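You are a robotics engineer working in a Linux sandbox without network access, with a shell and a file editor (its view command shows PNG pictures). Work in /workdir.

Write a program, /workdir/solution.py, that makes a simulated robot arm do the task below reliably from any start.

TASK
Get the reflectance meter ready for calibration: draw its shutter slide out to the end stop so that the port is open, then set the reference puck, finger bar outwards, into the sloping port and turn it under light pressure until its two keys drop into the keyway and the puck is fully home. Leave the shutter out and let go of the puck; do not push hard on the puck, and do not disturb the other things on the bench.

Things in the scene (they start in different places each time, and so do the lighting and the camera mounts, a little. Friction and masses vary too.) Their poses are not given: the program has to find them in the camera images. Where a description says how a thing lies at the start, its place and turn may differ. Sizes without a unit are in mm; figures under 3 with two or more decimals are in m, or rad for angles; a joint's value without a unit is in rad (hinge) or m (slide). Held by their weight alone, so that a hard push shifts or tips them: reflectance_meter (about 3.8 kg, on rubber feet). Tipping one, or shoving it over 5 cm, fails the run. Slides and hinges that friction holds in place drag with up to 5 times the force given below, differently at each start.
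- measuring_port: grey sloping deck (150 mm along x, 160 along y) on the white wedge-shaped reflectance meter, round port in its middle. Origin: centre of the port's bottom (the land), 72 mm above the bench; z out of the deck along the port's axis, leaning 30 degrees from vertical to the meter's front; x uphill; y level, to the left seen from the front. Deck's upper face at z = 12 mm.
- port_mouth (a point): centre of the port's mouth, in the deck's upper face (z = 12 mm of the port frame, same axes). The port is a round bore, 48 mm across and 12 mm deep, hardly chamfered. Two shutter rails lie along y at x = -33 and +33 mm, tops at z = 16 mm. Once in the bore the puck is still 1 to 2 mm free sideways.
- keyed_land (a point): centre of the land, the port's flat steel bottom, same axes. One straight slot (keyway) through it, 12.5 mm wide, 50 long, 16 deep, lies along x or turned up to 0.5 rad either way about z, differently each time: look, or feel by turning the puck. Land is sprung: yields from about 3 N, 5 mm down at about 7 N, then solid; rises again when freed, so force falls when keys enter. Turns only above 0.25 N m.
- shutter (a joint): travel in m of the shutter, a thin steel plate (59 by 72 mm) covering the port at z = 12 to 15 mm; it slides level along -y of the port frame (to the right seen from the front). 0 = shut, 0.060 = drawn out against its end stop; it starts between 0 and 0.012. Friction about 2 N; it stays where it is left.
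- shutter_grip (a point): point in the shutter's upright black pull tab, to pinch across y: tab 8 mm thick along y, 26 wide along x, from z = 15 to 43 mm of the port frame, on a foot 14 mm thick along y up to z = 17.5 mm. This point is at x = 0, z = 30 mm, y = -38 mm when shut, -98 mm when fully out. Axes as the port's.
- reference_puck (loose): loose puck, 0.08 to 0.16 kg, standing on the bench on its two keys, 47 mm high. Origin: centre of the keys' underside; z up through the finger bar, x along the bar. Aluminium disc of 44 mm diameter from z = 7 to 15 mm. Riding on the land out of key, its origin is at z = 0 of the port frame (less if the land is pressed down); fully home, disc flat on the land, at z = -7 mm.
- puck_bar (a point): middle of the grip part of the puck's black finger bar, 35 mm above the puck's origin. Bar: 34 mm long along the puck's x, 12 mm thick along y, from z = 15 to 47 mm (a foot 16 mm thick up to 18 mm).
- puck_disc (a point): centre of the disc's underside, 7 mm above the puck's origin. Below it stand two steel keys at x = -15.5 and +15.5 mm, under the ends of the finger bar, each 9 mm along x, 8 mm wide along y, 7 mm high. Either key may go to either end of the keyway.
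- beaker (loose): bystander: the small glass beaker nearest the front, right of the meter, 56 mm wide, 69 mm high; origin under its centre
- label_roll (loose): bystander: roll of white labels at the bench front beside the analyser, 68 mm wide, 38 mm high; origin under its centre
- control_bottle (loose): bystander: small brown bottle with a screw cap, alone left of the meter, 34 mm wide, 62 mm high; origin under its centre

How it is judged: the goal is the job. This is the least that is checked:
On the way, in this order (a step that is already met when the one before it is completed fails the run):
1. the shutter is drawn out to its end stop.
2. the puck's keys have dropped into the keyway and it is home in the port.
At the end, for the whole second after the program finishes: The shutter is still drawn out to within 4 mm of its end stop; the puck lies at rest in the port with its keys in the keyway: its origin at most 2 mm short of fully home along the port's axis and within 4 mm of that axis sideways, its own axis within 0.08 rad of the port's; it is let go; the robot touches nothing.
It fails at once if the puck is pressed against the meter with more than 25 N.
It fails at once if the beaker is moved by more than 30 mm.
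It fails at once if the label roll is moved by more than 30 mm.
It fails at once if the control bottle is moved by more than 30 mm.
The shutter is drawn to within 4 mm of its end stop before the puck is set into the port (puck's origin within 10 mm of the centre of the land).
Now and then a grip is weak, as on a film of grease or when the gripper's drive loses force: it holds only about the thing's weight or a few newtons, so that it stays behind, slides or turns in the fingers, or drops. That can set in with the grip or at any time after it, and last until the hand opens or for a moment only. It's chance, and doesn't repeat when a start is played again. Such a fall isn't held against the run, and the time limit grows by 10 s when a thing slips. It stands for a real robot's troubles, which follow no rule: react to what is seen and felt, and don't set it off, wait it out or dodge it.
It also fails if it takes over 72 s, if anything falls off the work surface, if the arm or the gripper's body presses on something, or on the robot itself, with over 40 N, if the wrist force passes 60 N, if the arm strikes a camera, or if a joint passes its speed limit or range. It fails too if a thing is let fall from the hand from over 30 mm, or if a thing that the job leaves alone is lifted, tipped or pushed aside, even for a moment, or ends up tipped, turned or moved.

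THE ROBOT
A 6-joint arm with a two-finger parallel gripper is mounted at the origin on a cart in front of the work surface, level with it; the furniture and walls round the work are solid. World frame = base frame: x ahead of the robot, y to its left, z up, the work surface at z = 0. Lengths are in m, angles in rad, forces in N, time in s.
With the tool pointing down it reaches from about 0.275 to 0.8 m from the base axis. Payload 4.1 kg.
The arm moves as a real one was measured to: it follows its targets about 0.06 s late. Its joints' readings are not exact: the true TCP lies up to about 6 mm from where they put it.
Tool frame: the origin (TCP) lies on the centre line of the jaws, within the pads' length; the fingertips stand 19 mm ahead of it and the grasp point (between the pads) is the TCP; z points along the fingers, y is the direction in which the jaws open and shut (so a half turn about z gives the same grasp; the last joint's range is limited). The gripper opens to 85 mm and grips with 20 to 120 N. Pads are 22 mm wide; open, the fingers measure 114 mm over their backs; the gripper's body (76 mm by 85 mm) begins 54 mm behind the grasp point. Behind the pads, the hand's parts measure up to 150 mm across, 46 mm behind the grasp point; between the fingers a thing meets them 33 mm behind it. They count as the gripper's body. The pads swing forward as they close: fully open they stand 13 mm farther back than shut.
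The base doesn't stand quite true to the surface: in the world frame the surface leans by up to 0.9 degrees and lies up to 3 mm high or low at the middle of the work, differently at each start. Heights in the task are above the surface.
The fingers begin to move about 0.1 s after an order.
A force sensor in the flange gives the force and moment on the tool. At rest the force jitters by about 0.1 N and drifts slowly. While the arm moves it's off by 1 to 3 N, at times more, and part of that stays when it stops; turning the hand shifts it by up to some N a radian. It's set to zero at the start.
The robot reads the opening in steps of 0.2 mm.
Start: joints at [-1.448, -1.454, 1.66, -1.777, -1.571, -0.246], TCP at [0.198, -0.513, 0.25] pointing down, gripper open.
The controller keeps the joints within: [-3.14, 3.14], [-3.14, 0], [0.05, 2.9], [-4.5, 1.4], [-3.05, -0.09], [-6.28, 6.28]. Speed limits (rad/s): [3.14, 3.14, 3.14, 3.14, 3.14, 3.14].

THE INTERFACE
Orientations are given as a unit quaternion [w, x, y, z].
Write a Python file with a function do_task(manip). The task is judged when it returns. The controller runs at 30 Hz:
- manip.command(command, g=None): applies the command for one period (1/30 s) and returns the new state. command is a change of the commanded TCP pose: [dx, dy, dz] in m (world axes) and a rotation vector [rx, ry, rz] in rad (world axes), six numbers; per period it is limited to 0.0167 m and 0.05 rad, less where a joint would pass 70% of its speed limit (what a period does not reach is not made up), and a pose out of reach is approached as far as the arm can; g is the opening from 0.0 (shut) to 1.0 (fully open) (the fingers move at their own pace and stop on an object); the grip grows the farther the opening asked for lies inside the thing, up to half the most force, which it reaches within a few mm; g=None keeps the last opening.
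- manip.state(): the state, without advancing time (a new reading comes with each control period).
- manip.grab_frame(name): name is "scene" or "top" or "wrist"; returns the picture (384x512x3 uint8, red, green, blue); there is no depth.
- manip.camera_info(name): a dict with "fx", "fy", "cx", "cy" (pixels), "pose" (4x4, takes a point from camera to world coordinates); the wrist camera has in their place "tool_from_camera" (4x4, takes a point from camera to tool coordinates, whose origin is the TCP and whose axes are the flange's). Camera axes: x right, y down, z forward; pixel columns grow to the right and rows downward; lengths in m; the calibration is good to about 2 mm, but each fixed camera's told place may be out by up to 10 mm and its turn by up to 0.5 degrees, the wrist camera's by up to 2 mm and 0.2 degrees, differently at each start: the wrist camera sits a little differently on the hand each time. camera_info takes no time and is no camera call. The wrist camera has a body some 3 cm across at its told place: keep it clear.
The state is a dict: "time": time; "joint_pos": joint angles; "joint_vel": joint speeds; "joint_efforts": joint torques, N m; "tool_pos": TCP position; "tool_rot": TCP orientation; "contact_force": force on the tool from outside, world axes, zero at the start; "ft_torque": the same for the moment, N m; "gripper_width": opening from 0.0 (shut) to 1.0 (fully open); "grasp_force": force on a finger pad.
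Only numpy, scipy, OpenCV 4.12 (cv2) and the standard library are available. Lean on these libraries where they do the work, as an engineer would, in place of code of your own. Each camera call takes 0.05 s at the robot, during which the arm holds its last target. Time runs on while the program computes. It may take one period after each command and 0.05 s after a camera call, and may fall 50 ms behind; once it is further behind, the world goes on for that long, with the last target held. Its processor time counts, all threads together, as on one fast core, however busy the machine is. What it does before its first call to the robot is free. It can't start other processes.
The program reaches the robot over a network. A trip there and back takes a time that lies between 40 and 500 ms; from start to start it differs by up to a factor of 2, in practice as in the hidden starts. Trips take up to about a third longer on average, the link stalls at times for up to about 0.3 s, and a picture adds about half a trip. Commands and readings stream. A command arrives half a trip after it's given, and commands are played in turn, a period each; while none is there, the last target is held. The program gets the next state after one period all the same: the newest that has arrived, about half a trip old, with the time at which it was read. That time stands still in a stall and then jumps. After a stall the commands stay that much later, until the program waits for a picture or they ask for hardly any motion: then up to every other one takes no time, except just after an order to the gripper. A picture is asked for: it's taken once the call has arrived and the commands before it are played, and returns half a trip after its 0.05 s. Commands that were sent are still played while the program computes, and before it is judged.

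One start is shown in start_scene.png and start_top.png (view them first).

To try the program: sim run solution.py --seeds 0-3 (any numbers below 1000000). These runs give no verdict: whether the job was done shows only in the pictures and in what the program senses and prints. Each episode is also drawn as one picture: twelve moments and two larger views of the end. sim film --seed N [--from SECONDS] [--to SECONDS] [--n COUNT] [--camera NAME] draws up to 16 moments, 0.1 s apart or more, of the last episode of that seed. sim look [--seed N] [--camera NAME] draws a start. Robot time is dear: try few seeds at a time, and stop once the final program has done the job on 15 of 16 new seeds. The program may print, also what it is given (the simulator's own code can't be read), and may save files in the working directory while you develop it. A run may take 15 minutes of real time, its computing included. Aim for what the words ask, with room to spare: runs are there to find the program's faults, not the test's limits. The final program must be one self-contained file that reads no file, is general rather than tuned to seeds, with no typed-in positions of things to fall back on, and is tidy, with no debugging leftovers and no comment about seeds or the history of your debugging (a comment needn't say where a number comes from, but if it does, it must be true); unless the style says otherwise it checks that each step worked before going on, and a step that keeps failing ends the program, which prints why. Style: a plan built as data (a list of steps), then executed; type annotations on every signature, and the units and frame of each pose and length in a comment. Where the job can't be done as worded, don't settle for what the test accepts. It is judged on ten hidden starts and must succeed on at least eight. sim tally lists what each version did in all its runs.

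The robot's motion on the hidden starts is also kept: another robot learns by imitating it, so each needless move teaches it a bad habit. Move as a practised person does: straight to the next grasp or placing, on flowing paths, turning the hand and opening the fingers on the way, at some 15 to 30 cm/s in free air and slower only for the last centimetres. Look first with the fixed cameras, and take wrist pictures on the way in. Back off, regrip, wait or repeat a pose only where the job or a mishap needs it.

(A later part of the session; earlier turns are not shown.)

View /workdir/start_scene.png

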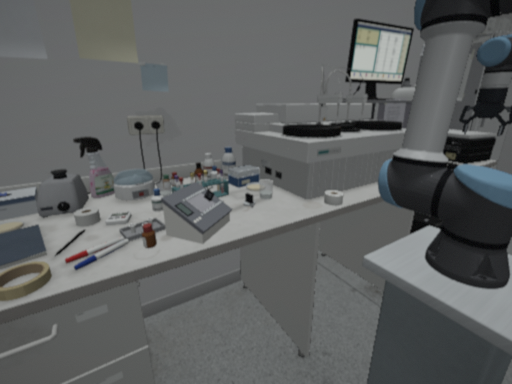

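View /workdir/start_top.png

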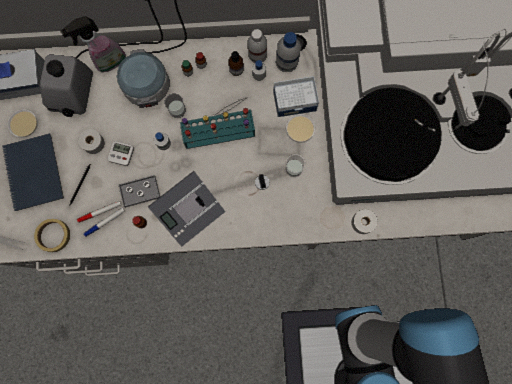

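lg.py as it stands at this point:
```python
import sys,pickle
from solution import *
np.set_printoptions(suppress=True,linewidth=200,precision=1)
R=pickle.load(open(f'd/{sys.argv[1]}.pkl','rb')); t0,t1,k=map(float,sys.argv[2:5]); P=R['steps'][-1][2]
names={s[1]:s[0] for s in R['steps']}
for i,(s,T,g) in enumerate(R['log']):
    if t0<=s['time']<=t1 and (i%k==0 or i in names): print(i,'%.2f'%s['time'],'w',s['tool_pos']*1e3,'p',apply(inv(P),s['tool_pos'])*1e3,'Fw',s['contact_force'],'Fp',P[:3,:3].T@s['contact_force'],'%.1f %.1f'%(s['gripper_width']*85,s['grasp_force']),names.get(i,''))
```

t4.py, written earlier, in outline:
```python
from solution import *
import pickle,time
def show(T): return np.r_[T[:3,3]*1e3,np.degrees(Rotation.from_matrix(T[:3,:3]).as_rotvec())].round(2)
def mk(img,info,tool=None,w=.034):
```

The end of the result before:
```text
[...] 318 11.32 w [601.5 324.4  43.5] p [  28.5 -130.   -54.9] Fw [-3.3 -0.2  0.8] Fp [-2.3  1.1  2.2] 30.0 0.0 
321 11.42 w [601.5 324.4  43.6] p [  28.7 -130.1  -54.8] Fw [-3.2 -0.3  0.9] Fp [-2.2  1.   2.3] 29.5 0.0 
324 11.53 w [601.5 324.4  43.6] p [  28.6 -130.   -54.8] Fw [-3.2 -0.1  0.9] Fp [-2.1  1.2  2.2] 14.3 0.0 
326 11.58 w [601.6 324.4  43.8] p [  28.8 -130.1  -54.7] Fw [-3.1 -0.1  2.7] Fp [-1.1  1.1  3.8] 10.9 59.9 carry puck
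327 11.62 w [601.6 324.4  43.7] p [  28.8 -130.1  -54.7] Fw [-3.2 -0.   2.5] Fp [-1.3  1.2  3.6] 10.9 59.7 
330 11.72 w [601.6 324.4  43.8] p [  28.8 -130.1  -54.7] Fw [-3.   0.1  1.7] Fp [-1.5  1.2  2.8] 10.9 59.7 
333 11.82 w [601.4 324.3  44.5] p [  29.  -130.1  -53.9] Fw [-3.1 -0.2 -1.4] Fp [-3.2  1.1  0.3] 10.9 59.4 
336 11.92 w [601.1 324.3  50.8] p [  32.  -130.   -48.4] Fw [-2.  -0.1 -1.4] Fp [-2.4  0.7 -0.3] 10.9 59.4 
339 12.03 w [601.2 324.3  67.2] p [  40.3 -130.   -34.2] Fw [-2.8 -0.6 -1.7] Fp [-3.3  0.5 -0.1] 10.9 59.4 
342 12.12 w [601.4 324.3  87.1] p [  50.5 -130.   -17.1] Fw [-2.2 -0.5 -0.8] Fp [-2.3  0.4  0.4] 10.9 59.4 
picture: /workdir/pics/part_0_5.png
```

```bash
cd /workdir; sim run dev.py --seeds 6-13 | grep -vE 'survey|swing|drawn, pic|sight shutter' | cut -c1-190
```

```text
seed 6: ran (21.09 s, 0.12 s of it while the program computed)
  peaks (forces smoothed over 0.04 s; joint_speed as a share of its limit): {'wrist_N': 15.48, 'joint_speed': 0.46}
  printed:
      4.5 draw shutter    q[] dF [ 4.  15.4  7.8] 
      8.0 sight puck      q[0.79] dF [ 1.6 21.   8. ] puck [483.8 203.1   0.9   0.1   0.  112.5] in port [-137.1 -118.7   -8.2   21.5   24.2   80.4]
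     10.1 grasp puck      q[] dF [ 4.1  2.8 11.8] 
     11.7 carry puck      q[] dF [3.4 6.1 4.7] 
     13.6 line up         q[0.97, 0.97] dF [0.9 0.9 1.5] held [  0.5  -0.2 -42.1   0.   -0.2  -0.1] key 0.12 puck [-0.3 -0.  19.8  0.   0.   6.9]
     14.8 seat puck       q[1.0, 0.92] dF [1.1 0.5 3.7] held [  0.7  -0.3 -41.7   0.   -0.4  -0.2] key 0.12 puck [-0.1 -0.  -8.9  0.   0.   6.9]
    0.5494505494505495 [ 1.35 -0.19 -0.12] -0.0975
     18.4 let go          q[0.55] dF [1.5 1.1 4.1] puck [483.8 203.1   0.9   0.1   0.  112.5] in port [-138.4 -117.9   -8.6   21.4   24.    80.2]
    Done: the shutter is out and the puck is home.
    rec r279448_0
seed 7: ran (21.24 s, 0.12 s of it while the program computed)
  peaks (forces smoothed over 0.04 s; joint_speed as a share of its limit): {'wrist_N': 13.23, 'joint_speed': 0.4}
  printed:
      4.5 draw shutter    q[] dF [ 3.6 13.3  4.9] 
      8.2 sight puck      q[0.84] dF [ 5.3 14.   3.6] puck [440.1 303.8   0.1   0.1  -0.1 -44.3] in port [-161.4  -52.8    6.6  -18.5   26.2  -69.8]
     10.3 grasp puck      q[] dF [1.8 1.2 2.4] 
     12.1 carry puck      q[] dF [4.7 2.3 4.5] 
     13.9 line up         q[0.93, 0.88] dF [2.3 1.1 1.1] held [  0.3   0.9 -43.8   0.   -0.3  -0.1] key -0.28 puck [ -0.3  -0.1  20.   -0.    0.  -16. ]
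     15.2 seat puck       q[0.97, 0.95] dF [0.7 0.7 3.1] held [  0.3   0.9 -43.8   0.   -0.4  -0.1] key -0.28 puck [ -0.2   0.   -9.   -0.    0.  -16. ]
    0.9047619047619048 [-2.49 -0.39 -7.24] -0.098
     18.5 let go          q[0.9] dF [1.8 1.  4.8] puck [440.1 303.8   0.1   0.1  -0.1 -44.3] in port [-162.2  -52.4    7.8  -18.9   26.4  -69.8]
    Done: the shutter is out and the puck is home.
    rec r271138_0
seed 8: ran (20.94 s, 0.13 s of it while the program computed)
  peaks (forces smoothed over 0.04 s; joint_speed as a share of its limit): {'wrist_N': 14.06, 'joint_speed': 0.35}
  printed:
      4.6 draw shutter    q[] dF [ 4.  14.3  5.3] 
      8.3 sight puck      q[0.99] dF [2.2 2.7 2.9] puck [462.7 138.3  -1.9  -0.   -0.   41.9] in port [-235.  -215.2   48.2    1.2   29.7    3.5]
     10.0 grasp puck      q[] dF [1.2 1.6 2.1] 
     11.7 carry puck      q[] dF [2.8 2.5 3.6] 
     13.8 line up         q[0.93, 0.95] dF [1.7 1.7 0.9] held [  0.7   1.  -42.7   0.   -0.3  -0.2] key 0.40 puck [-0.2  0.  19.9  0.   0.  22.9]
     15.0 seat puck       q[0.97, 0.85] dF [0.7 0.6 2.8] held [  0.8   0.9 -42.6   0.   -0.4  -0.2] key 0.40 puck [-0.1  0.  -8.6  0.   0.  22.9]
    0.5760869565217391 [ 1.02  0.61 -0.16] -0.0975
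     18.3 let go          q[0.58] dF [2.1 0.8 3.6] puck [462.7 138.3  -1.9  -0.   -0.   41.9] in port [-236.1 -214.6   46.8    1.5   29.5    3.5]
    Done: the shutter is out and the puck is home.
    rec r265793_0
seed 9: ran (19.67 s, 0.12 s of it while the program computed)
  peaks (forces smoothed over 0.04 s; joint_speed as a share of its limit): {'wrist_N': 16.89, 'joint_speed': 0.41}
  printed:
      4.5 draw shutter    q[] dF [ 3.3 16.5  4.8] 
      7.9 sight puck      q[0.81] dF [ 1.9 18.3  5.7] puck [529.  219.3   0.1  -0.    0.   67.9] in port [-142.3 -175.4   -2.5    8.2   28.8   29.1]
      9.5 grasp puck      q[] dF [1.1 1.9 2.6] 
     11.0 carry puck      q[] dF [3.7 1.8 4.4] 
     12.7 line up         q[0.95, 0.96] dF [1.5 1.  1.3] held [ -0.4  -0.4 -45.    0.    0.2  -0.1] key -0.22 puck [ -0.4   0.   19.4   0.    0.  -12.6]
     13.7 seat puck       q[1.0, 0.93] dF [0.9 0.8 2.9] held [ -0.3  -0.4 -44.9   0.    0.   -0.3] key -0.22 puck [ -0.3   0.   -8.6   0.    0.  -12.6]
    0.9 [-2.27 -0.41 -7.35] -0.098
     17.0 let go          q[0.9] dF [2.8 0.5 3.7] puck [529.  219.3   0.1  -0.    0.   67.9] in port [-142.4 -175.3   -2.1    8.    28.8   29. ]
    Done: the shutter is out and the puck is home.
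    rec r271829_0
seed 10: ran (21.18 s, 0.12 s of it while the program computed)
  peaks (forces smoothed over 0.04 s; joint_speed as a share of its limit): {'wrist_N': 18.68, 'joint_speed': 0.37}
  printed:
      4.6 draw shutter    q[] dF [ 3.1 18.2  9.3] 
      8.6 sight puck      q[0.92] dF [ 2.3 18.5  7.7] puck [551.3 170.7  -3.2  -0.   -0.   -3.6] in port [-116.1 -224.9  -23.3   -7.1   29.2  -28.3]
     10.2 grasp puck      q[] dF [1.2 3.3 1.7] 
     11.8 carry puck      q[] dF [2.3 3.7 3.3] 
     14.0 line up         q[0.95, 0.94] dF [1.3 0.8 1.1] held [  0.6   1.6 -41.9   0.   -0.2  -0.1] key -0.28 puck [ -0.3  -0.1  20.2  -0.    0.  -16. ]
     15.2 seat puck       q[0.97, 0.97] dF [0.7 0.8 2.5] held [  0.8   1.5 -41.6   0.   -0.2  -0.1] key -0.28 puck [ -0.2   0.   -8.5  -0.    0.  -16. ]
    0.9438202247191011 [-2.38 -0.02 -7.54] -0.098
     18.5 let go          q[0.94] dF [2.3 0.9 4.2] puck [551.3 170.7  -3.2  -0.   -0.   -3.6] in port [-116.8 -224.7  -21.5   -7.5   29.2  -28.4]
    Done: the shutter is out and the puck is home.
    rec r286920_0
seed 11: ran (12.94 s, 0.07 s of it while the program computed)
  peaks (forces smoothed over 0.04 s; joint_speed as a share of its limit): {'wrist_N': 15.16, 'joint_speed': 0.36}
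  printed:
      4.0 draw shutter    q[] dF [ 5.3 15.1  7.4] 
      7.5 sight puck      q[0.01] dF [1.7 2.3 1.7] puck [530.5 138.4   0.    0.    0.  -40. ] in port [ -64.5 -163.6  -41.7  -16.    27.2  -61.9]
    9.5 s, sight puck: the puck does not show in the wrist picture
      9.5 sight puck      q[0.01] dF [1.9 0.9 1.9] puck [530.5 138.4   0.    0.    0.  -40. ] in port [ -64.5 -163.6  -41.7  -16.    27.2  -61.9]
    10.5 s, sight puck: the puck does not show in the wrist picture
     10.5 sight puck      q[0.01] dF [1.5 1.1 1.9] puck [530.5 138.4   0.    0.    0.  -40. ] in port [ -64.5 -163.6  -41.7  -16.    27.2  -61.9]
    11.6 s, sight puck: the puck does not show in the wrist picture
    Giving up: 'sight puck' keeps failing.
    rec r250468_0
seed 12: ran (18.62 s, 0.13 s of it while the program computed)
  peaks (forces smoothed over 0.04 s; joint_speed as a share of its limit): {'wrist_N': 16.13, 'joint_speed': 0.42}
  printed:
      4.3 draw shutter    q[] dF [ 4.5 16.6  7.6] 
      7.8 sight puck      q[0.99] dF [1.9 2.9 2. ] puck [487.7 240.1  -0.6  -0.1  -0.1 112.3] in port [-152.6  -56.2    0.9   23.    23.5   83.7]
      9.9 grasp puck      q[] dF [ 1.2  0.7 10.4] 
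     11.4 carry puck      q[] dF [2.5 2.2 4.1] 
     13.5 line up         q[0.94, 0.82] dF [1.4 1.  1. ] held [  0.4   0.3 -42.    0.   -0.2  -0.1] key 0.16 puck [-0.3  0.  19.3  0.   0.   9.1]
     14.5 seat puck       q[1.0, 0.76] dF [1.1 0.9 3.3] held [  0.6   0.3 -41.9   0.   -0.4  -0.2] key 0.16 puck [-0.1  0.  -4.   0.   0.   9.2]
    17.2 s, seat puck: not home
    Giving up: 'seat puck' keeps failing.
    rec r248967_0
seed 13: ran (20.7 s, 0.12 s of it while the program computed)
  peaks (forces smoothed over 0.04 s; joint_speed as a share of its limit): {'wrist_N': 16.48, 'joint_speed': 0.34}
  printed:
      4.5 draw shutter    q[] dF [ 1.6 15.6  8.8] 
      8.0 sight puck      q[0.79] dF [ 2.4 14.8  6.8] puck [486.  221.2  -0.3  -0.1   0.  -46. ] in port [-131.  -167.9  -12.8  -18.7   25.9  -71.9]
     10.2 grasp puck      q[] dF [ 0.9  1.1 13.2] 
     11.7 carry puck      q[] dF [3.7 3.  4.8] 
     13.6 line up         q[0.95, 0.97] dF [1.6 0.7 1.2] held [ -1.8  -0.8 -46.7  -0.    0.7  -0.1] key -0.24 puck [ -0.4  -0.   19.4  -0.    0.1 -13.7]
     14.7 seat puck       q[1.0, 0.95] dF [0.9 0.7 3.8] held [ -2.2  -0.7 -47.3  -0.    1.2  -0.2] key -0.24 puck [ -0.2   0.   -8.8  -0.    0.  -13.8]
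    0.8961038961038961 [-2.34 -0.24 -7.42] -0.098
     18.0 let go          q[0.9] dF [2.1 0.9 4.7] puck [486.  221.2  -0.3  -0.1   0.  -46. ] in port [-130.3 -167.6  -11.2  -19.    25.8  -71.9]
    Done: the shutter is out and the puck is home.
    rec r296404_0
8 run
```

```bash
cd /workdir; python lg.py r248967_0 14.5 17.4 2 | cut -d' ' -f1,2,6-; cat > vw.py <<'E'
import sys,pickle,cv2,numpy as np
ims=[]
for a in sys.argv[1:]:
    n,i=a.split(':'); ims.append(pickle.load(open(f'd/{n}.pkl','rb'))['views'][int(i)]['img'])
while len(ims)%3: ims.append(ims[0]*0)
cv2.imwrite('o.png',np.vstack([np.hstack(ims[i:i+3]) for i in range(0,len(ims),3)])[...,::-1])
E
python vw.py r250468_0:2 r279448_0:-1 r265793_0:-1 r248967_0:-2 r248967_0:-1 r296404_0:2
```

View /workdir/o.png

```text
410 14.53 127.1] p [-1.2 -0.4 61. ] Fw [ 1.3 -0.4 -1.6] Fp [ 0.1 -0.9 -1.9] 10.9 58.6 
411 14.73 126.7] p [-1.2 -0.4 60.6] Fw [ 1.6 -1.  -1.2] Fp [ 0.3 -1.6 -1.6] 10.9 58.6 seat puck
412 14.77 126.8] p [-1.1 -0.4 60.6] Fw [ 1.5 -0.8 -1.4] Fp [ 0.2 -1.3 -1.7] 10.9 58.6 
414 14.83 126.8] p [-1.1 -0.4 60.6] Fw [ 1.6 -0.7 -1.1] Fp [ 0.4 -1.3 -1.6] 10.9 58.6 
416 14.91 126.6] p [-1.1 -0.4 60.4] Fw [ 1.2 -0.9 -1.1] Fp [ 0.1 -1.3 -1.3] 10.9 58.6 
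418 14.97 125.9] p [-0.9 -0.4 59.4] Fw [ 1.2 -1.3 -1.3] Fp [-0.2 -1.7 -1.4] 10.9 58.6 
420 15.04 124.4] p [-0.6 -0.4 57.5] Fw [ 1.5 -1.1 -1. ] Fp [ 0.2 -1.6 -1.3] 10.9 58.6 
422 15.11 122.3] p [-0.4 -0.3 55. ] Fw [ 1.5 -0.8 -1.3] Fp [ 0.2 -1.3 -1.6] 10.9 58.6 
424 15.18 120.1] p [-0.4 -0.3 52.4] Fw [ 0.9 -0.3 -1.6] Fp [-0.2 -0.6 -1.8] 10.9 58.6 
426 15.23 118.5] p [-0.5 -0.3 50.7] Fw [ 1.5 -0.8 -1.6] Fp [ 0.1 -1.3 -1.9] 10.9 58.6 
428 15.31 339.3 117.4] p [-0.6 -0.3 49.4] Fw [ 1.9 -0.9 -1.4] Fp [ 0.4 -1.6 -1.9] 10.9 58.6 
430 15.37 117.2] p [-0.6 -0.3 49.2] Fw [ 1.6 -1.  -1.3] Fp [ 0.2 -1.6 -1.6] 10.9 58.6 
432 15.43 117.1] p [-0.5 -0.3 49.1] Fw [ 1.5 -0.7 -1.1] Fp [ 0.3 -1.2 -1.5] 10.9 58.6 
434 15.50 116.9] p [-0.5 -0.3 48.8] Fw [ 1.6 -0.4 -1.2] Fp [ 0.5 -1.1 -1.7] 10.9 58.6 
436 15.57 116.7] p [-0.5 -0.3 48.5] Fw [ 1.6 -0.7 -1.1] Fp [ 0.4 -1.3 -1.6] 10.9 58.6 
438 15.64 116.5] p [-0.5 -0.3 48.3] Fw [ 1.4 -0.8 -1. ] Fp [ 0.3 -1.3 -1.3] 10.9 58.6 
440 15.71 116.2] p [-0.5 -0.3 48. ] Fw [ 1.5 -0.8 -0.9] Fp [ 0.4 -1.3 -1.3] 10.9 58.6 
442 15.77 116. ] p [-0.5 -0.3 47.8] Fw [ 1.2 -0.5 -1.2] Fp [ 0.2 -1.  -1.5] 10.9 58.6 
444 15.84 339.8 115.8] p [-0.5 -0.3 47.5] Fw [ 1.3 -0.8 -1.2] Fp [ 0.1 -1.2 -1.4] 10.9 58.6 
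446 15.91 115.6] p [-0.5 -0.3 47.2] Fw [ 1.2 -0.6 -1.4] Fp [ 0.  -1.  -1.7] 10.9 58.6 
448 15.97 115.3] p [-0.5 -0.3 47. ] Fw [ 1.2 -0.6 -1.2] Fp [ 0.1 -1.1 -1.5] 10.9 58.6 
450 16.04  115.1] p [-0.5 -0.3 46.7] Fw [ 1.3 -0.7 -1.1] Fp [ 0.2 -1.2 -1.4] 10.9 58.6 
452 16.11  114.8] p [-0.5 -0.3 46.4] Fw [ 1.4 -0.6 -1. ] Fp [ 0.4 -1.2 -1.4] 10.9 58.6 
454 16.17  114.6] p [-0.5 -0.3 46.2] Fw [ 1.4 -0.5 -1. ] Fp [ 0.4 -1.  -1.4] 10.9 58.6 
456 16.23 114.4] p [-0.5 -0.4 45.9] Fw [ 1.5 -0.7 -1. ] Fp [ 0.3 -1.3 -1.4] 10.9 58.6 
458 16.31 114.1] p [-0.5 -0.3 45.6] Fw [ 1.6 -0.9 -0.9] Fp [ 0.4 -1.5 -1.4] 10.9 58.6 
460 16.37 114. ] p [-0.5 -0.3 45.4] Fw [ 1.6 -0.6 -1. ] Fp [ 0.5 -1.3 -1.5] 10.9 58.6 
462 16.44 113.6] p [-0.5 -0.3 44.9] Fw [ 1.7 -0.8 -0.9] Fp [ 0.5 -1.5 -1.4] 10.9 58.7 
464 16.51 113.1] p [-0.5 -0.3 44.3] Fw [ 1.6 -0.4 -0.5] Fp [ 0.8 -1.1 -1.1] 11.7 13.4 
466 16.57 112.6] p [-0.4 -0.3 43.8] Fw [ 2.4  0.1 -1.1] Fp [ 1.3 -1.  -2.1] 10.5 57.5 
468 16.63 340.7 112.2] p [-0.4 -0.4 43.3] Fw [ 2.  -0.4 -0.6] Fp [ 1.1 -1.2 -1.4] 10.5 63.4 
470 16.70 111.6] p [-0.4 -0.3 42.6] Fw [ 2.1 -0.7 -0.4] Fp [ 1.2 -1.6 -1.2] 10.5 63.4 
472 16.77  111.1] p [-0.4 -0.3 42.1] Fw [ 2.2 -0.4 -0.3] Fp [ 1.4 -1.3 -1.2] 10.5 63.4 
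474 16.84 110.5] p [-0.4 -0.3 41.4] Fw [ 2.  -0.6 -0.5] Fp [ 1.1 -1.4 -1.2] 10.5 63.4 
476 16.90 110.1] p [-0.4 -0.3 40.9] Fw [ 2.  -0.5 -0.2] Fp [ 1.3 -1.3 -1. ] 10.5 63.4 
478 16.97 109.6] p [-0.4 -0.3 40.3] Fw [ 1.8 -0.5 -0.3] Fp [ 1.1 -1.3 -1. ] 10.5 63.4 
480 17.03 109. ] p [-0.4 -0.3 39.6] Fw [ 2.  -0.9 -0.6] Fp [ 0.9 -1.7 -1.3] 10.5 63.4 
482 17.11 108.5] p [-0.4 -0.4 39. ] Fw [ 2.  -0.7 -0.8] Fp [ 0.9 -1.5 -1.5] 10.5 63.4 
484 17.18 107.9] p [-0.4 -0.3 38.4] Fw [ 2.1 -0.9 -0.9] Fp [ 0.8 -1.7 -1.5] 10.5 63.4 
486 17.23 107.5] p [-0.3 -0.3 37.9] Fw [-0.1 -1.7  1.4] Fp [-0.  -1.5  1.7] 10.5 63.9
```

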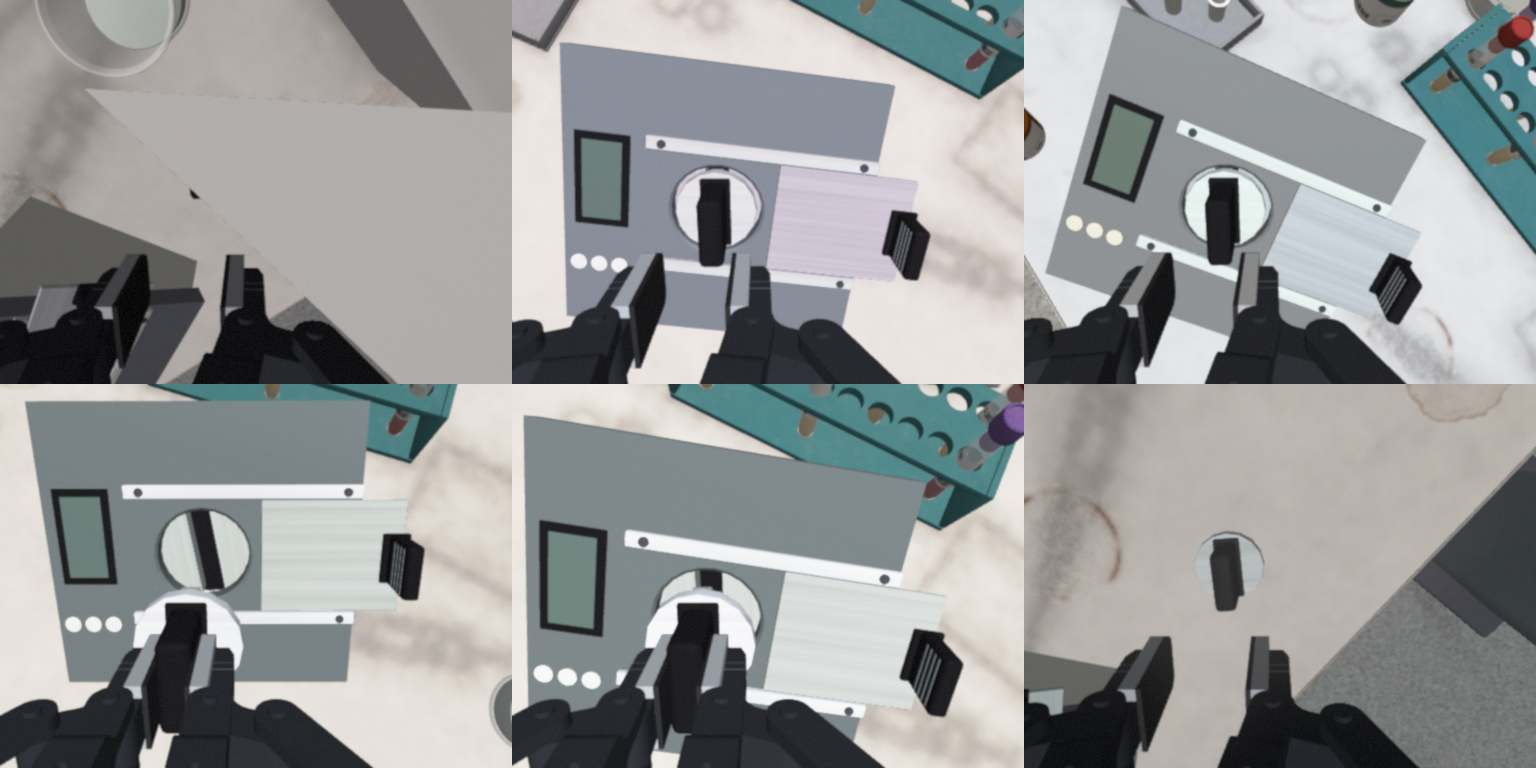

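```bash
cd /workdir; cat > t6.py <<'E'
from t4 import *
ims=[]
for s in (0,1,4,11):
    d=pickle.load(open(f'd/seed{s}.pkl','rb')); v=mk(d['top'],d['top_info']); w=mk(d['scene'],d['scene_info'])
    a=cv2.resize(v.image,None,fx=3,fy=3,interpolation=cv2.INTER_CUBIC); b=cv2.resize(w.image,None,fx=3,fy=3,interpolation=cv2.INTER_CUBIC)
    for vv,im in ((v,a),(w,b)):
        for p in vv.project(np.eye(4),np.array([(x,y,z) for x in(.5,.6,.7) for y in (.1,.05,0) for z in (.22,)])): cv2.circle(im,tuple(((p+.5)*3).astype(int).tolist()),2,(255,0,0),-1)
    ims.append(np.hstack([a[300:750,750:1300],b[250:700,650:1250]]))
cv2.imwrite('o.png',np.vstack(ims)[...,::-1])
E
python t6.py
```

View /workdir/o.png

View /workdir/pics/film_42_11.png

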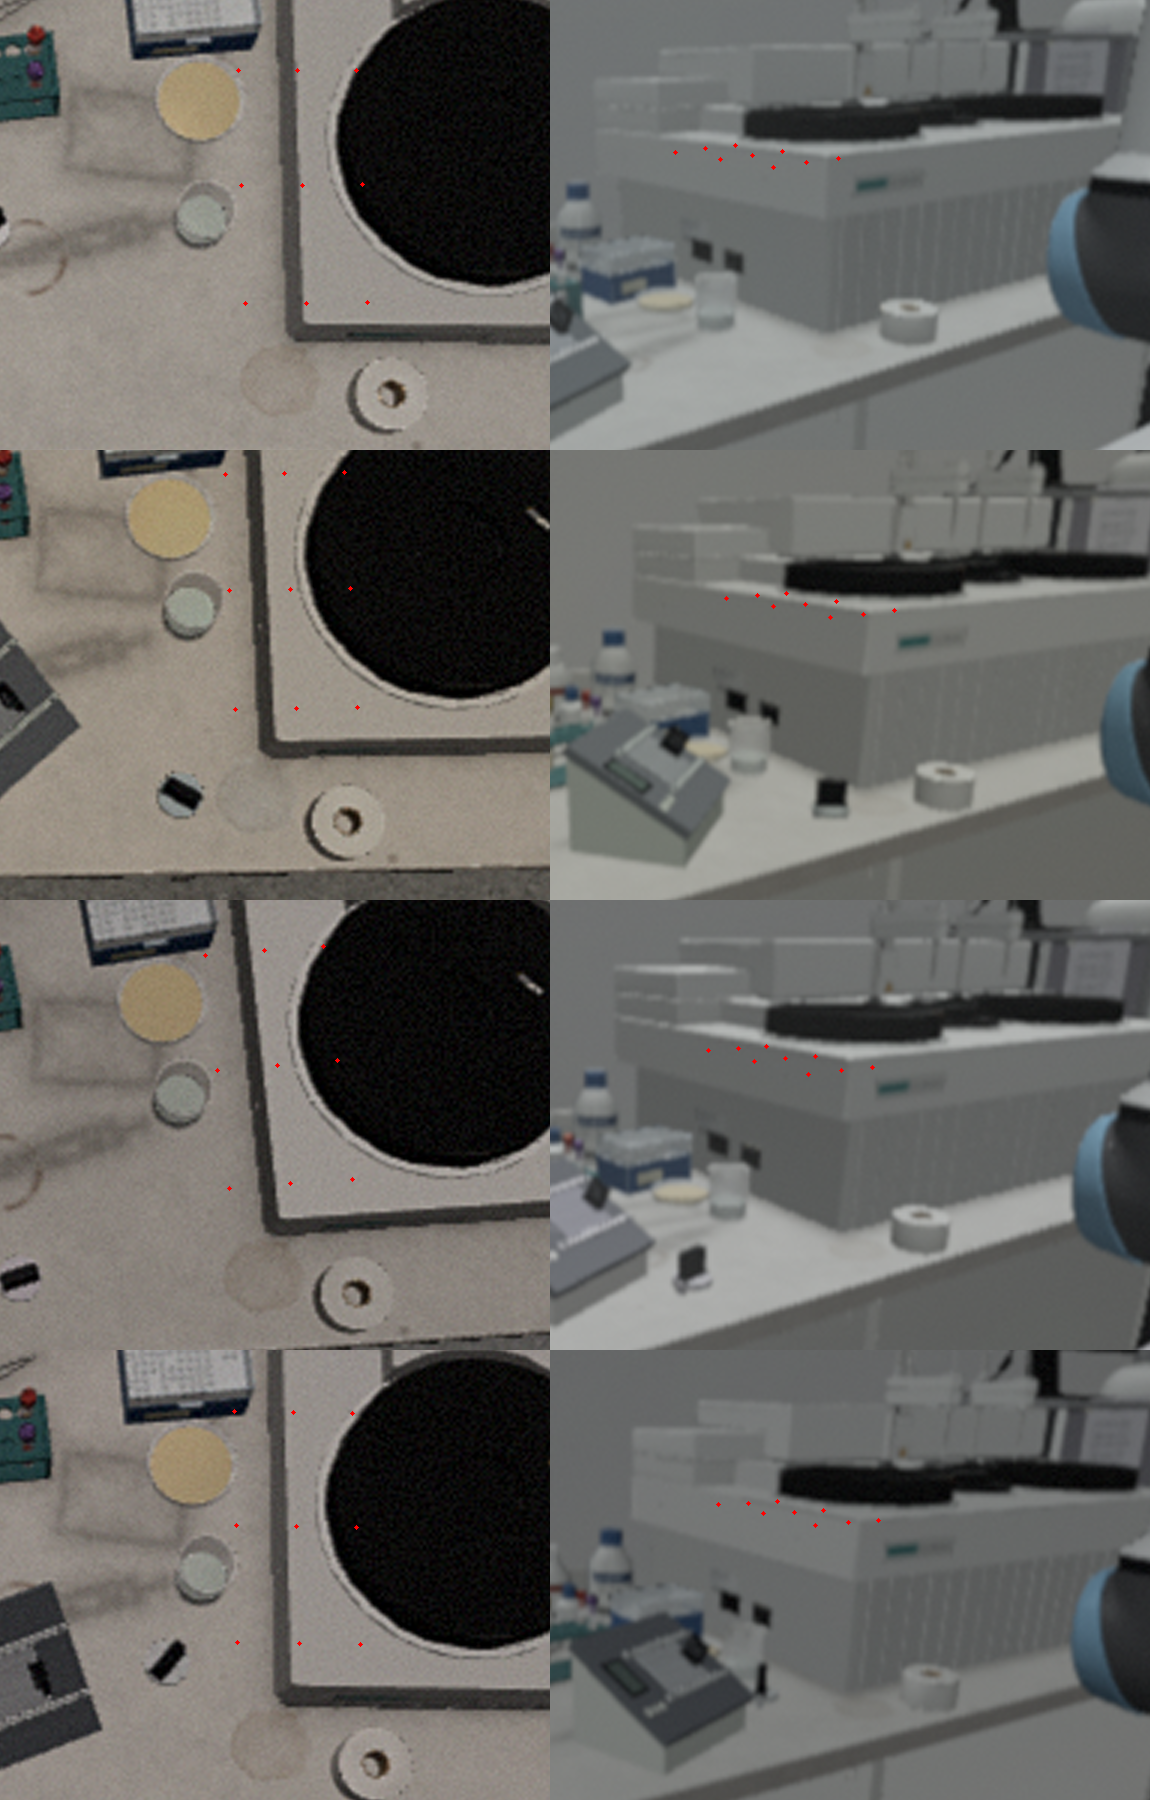

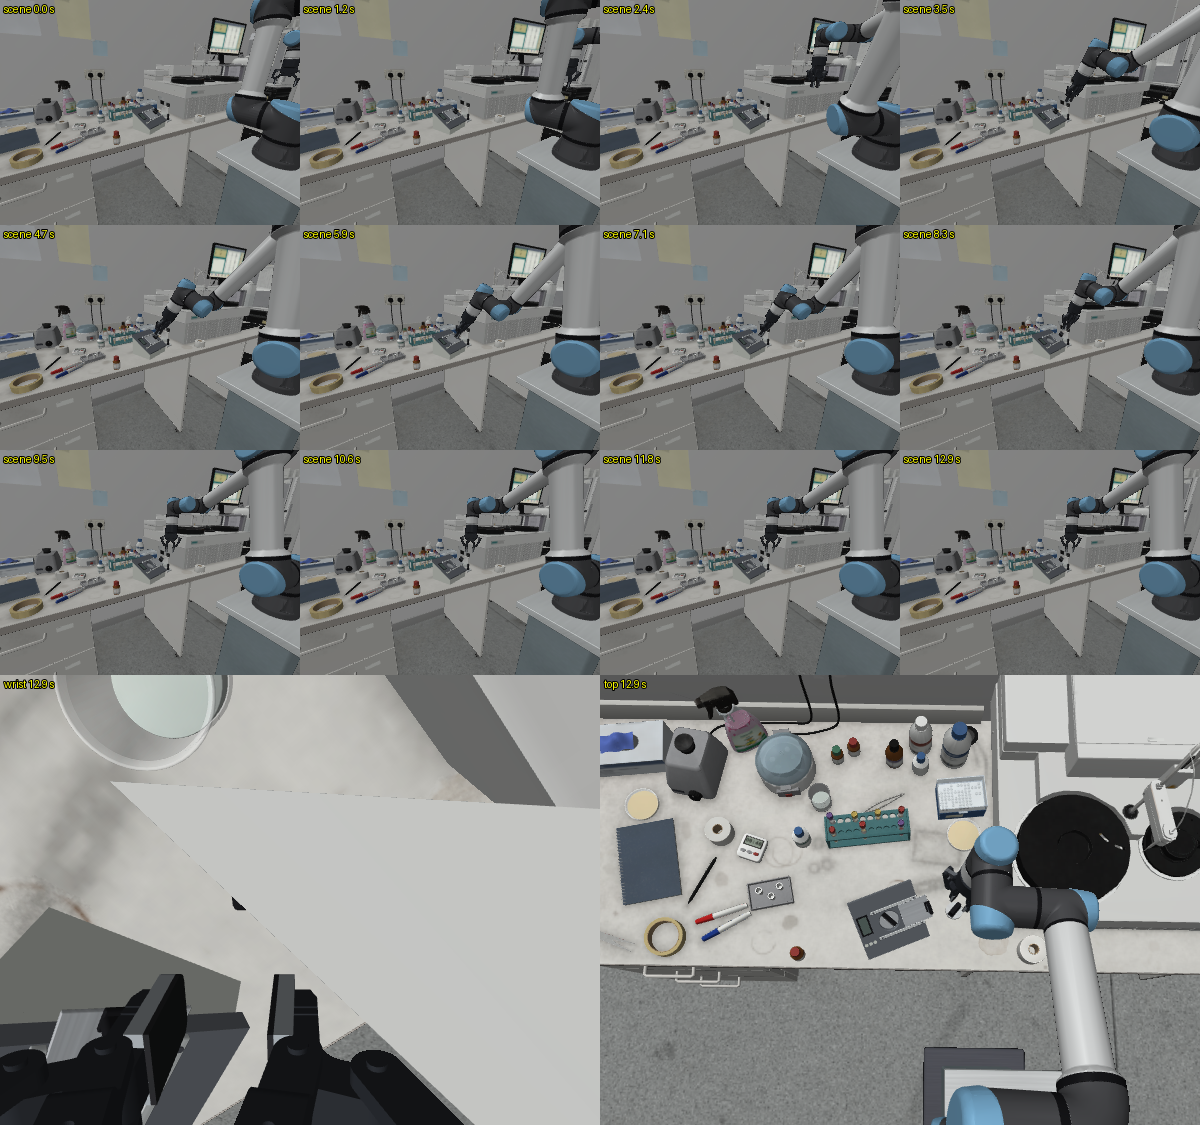

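```bash
cd /workdir; cat > t6.py <<'E'
from t4 import *
def paint(x,y): return 1.0-(np.hypot(x,y)<115)
C=[]
for s in range(12):
    d=pickle.load(open(f'd/seed{s}.pkl','rb')); v=mk(d['top'],d['top_info']); t=time.time()
    f,sc=match(v,pose((.62,.2,.26)),(.2,.45),paint,.135,.004,[0.]); print(show(f)[:3],round(sc,2),round(time.time()-t,3)); C.append(f)
ims=[]
for s in (0,11):
    d=pickle.load(open(f'd/seed{s}.pkl','rb')); v=mk(d['top'],d['top_info']); f=C[s].copy(); f[2,3]=.228
    uv=v.project(f,grid((.25,.25),.001)[::-1,::-1]).astype('f4'); a=cv2.remap(v.image,uv,None,cv2.INTER_CUBIC)
    w=mk(d['scene'],d['scene_info']); b=cv2.resize(w.image,None,fx=4,fy=4,interpolation=cv2.INTER_CUBIC); f[2,3]=0
    pts=[(.115*np.cos(a),.115*np.sin(a),.26) for a in np.arange(0,6.28,.2)]+[(-.15,.145,z) for z in np.arange(0,.23,.228/6)]
    for p in w.project(f,np.array(pts)): cv2.circle(b,tuple(((p+.5)*4).astype(int).tolist()),2,(255,0,0),-1)
    ims.append(np.hstack([a,b[350:851,900:1700]]))
cv2.imwrite('o.png',np.vstack(ims)[...,::-1])
E
python t6.py
```

View /workdir/o.png

```text
[628. -92. 260.] 0.87 0.008
[620. -76. 260.] 0.89 0.006
[632. -92. 260.] 0.87 0.005
[620. -96. 260.] 0.86 0.005
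[616. -84. 260.] 0.88 0.005
[620. -92. 260.] 0.88 0.005
[632. -96. 260.] 0.86 0.004
[624. -92. 260.] 0.86 0.005
[624. -96. 260.] 0.86 0.005
[632. -84. 260.] 0.86 0.005
[624. -88. 260.] 0.9 0.005
[612. -88. 260.] 0.87 0.005
```

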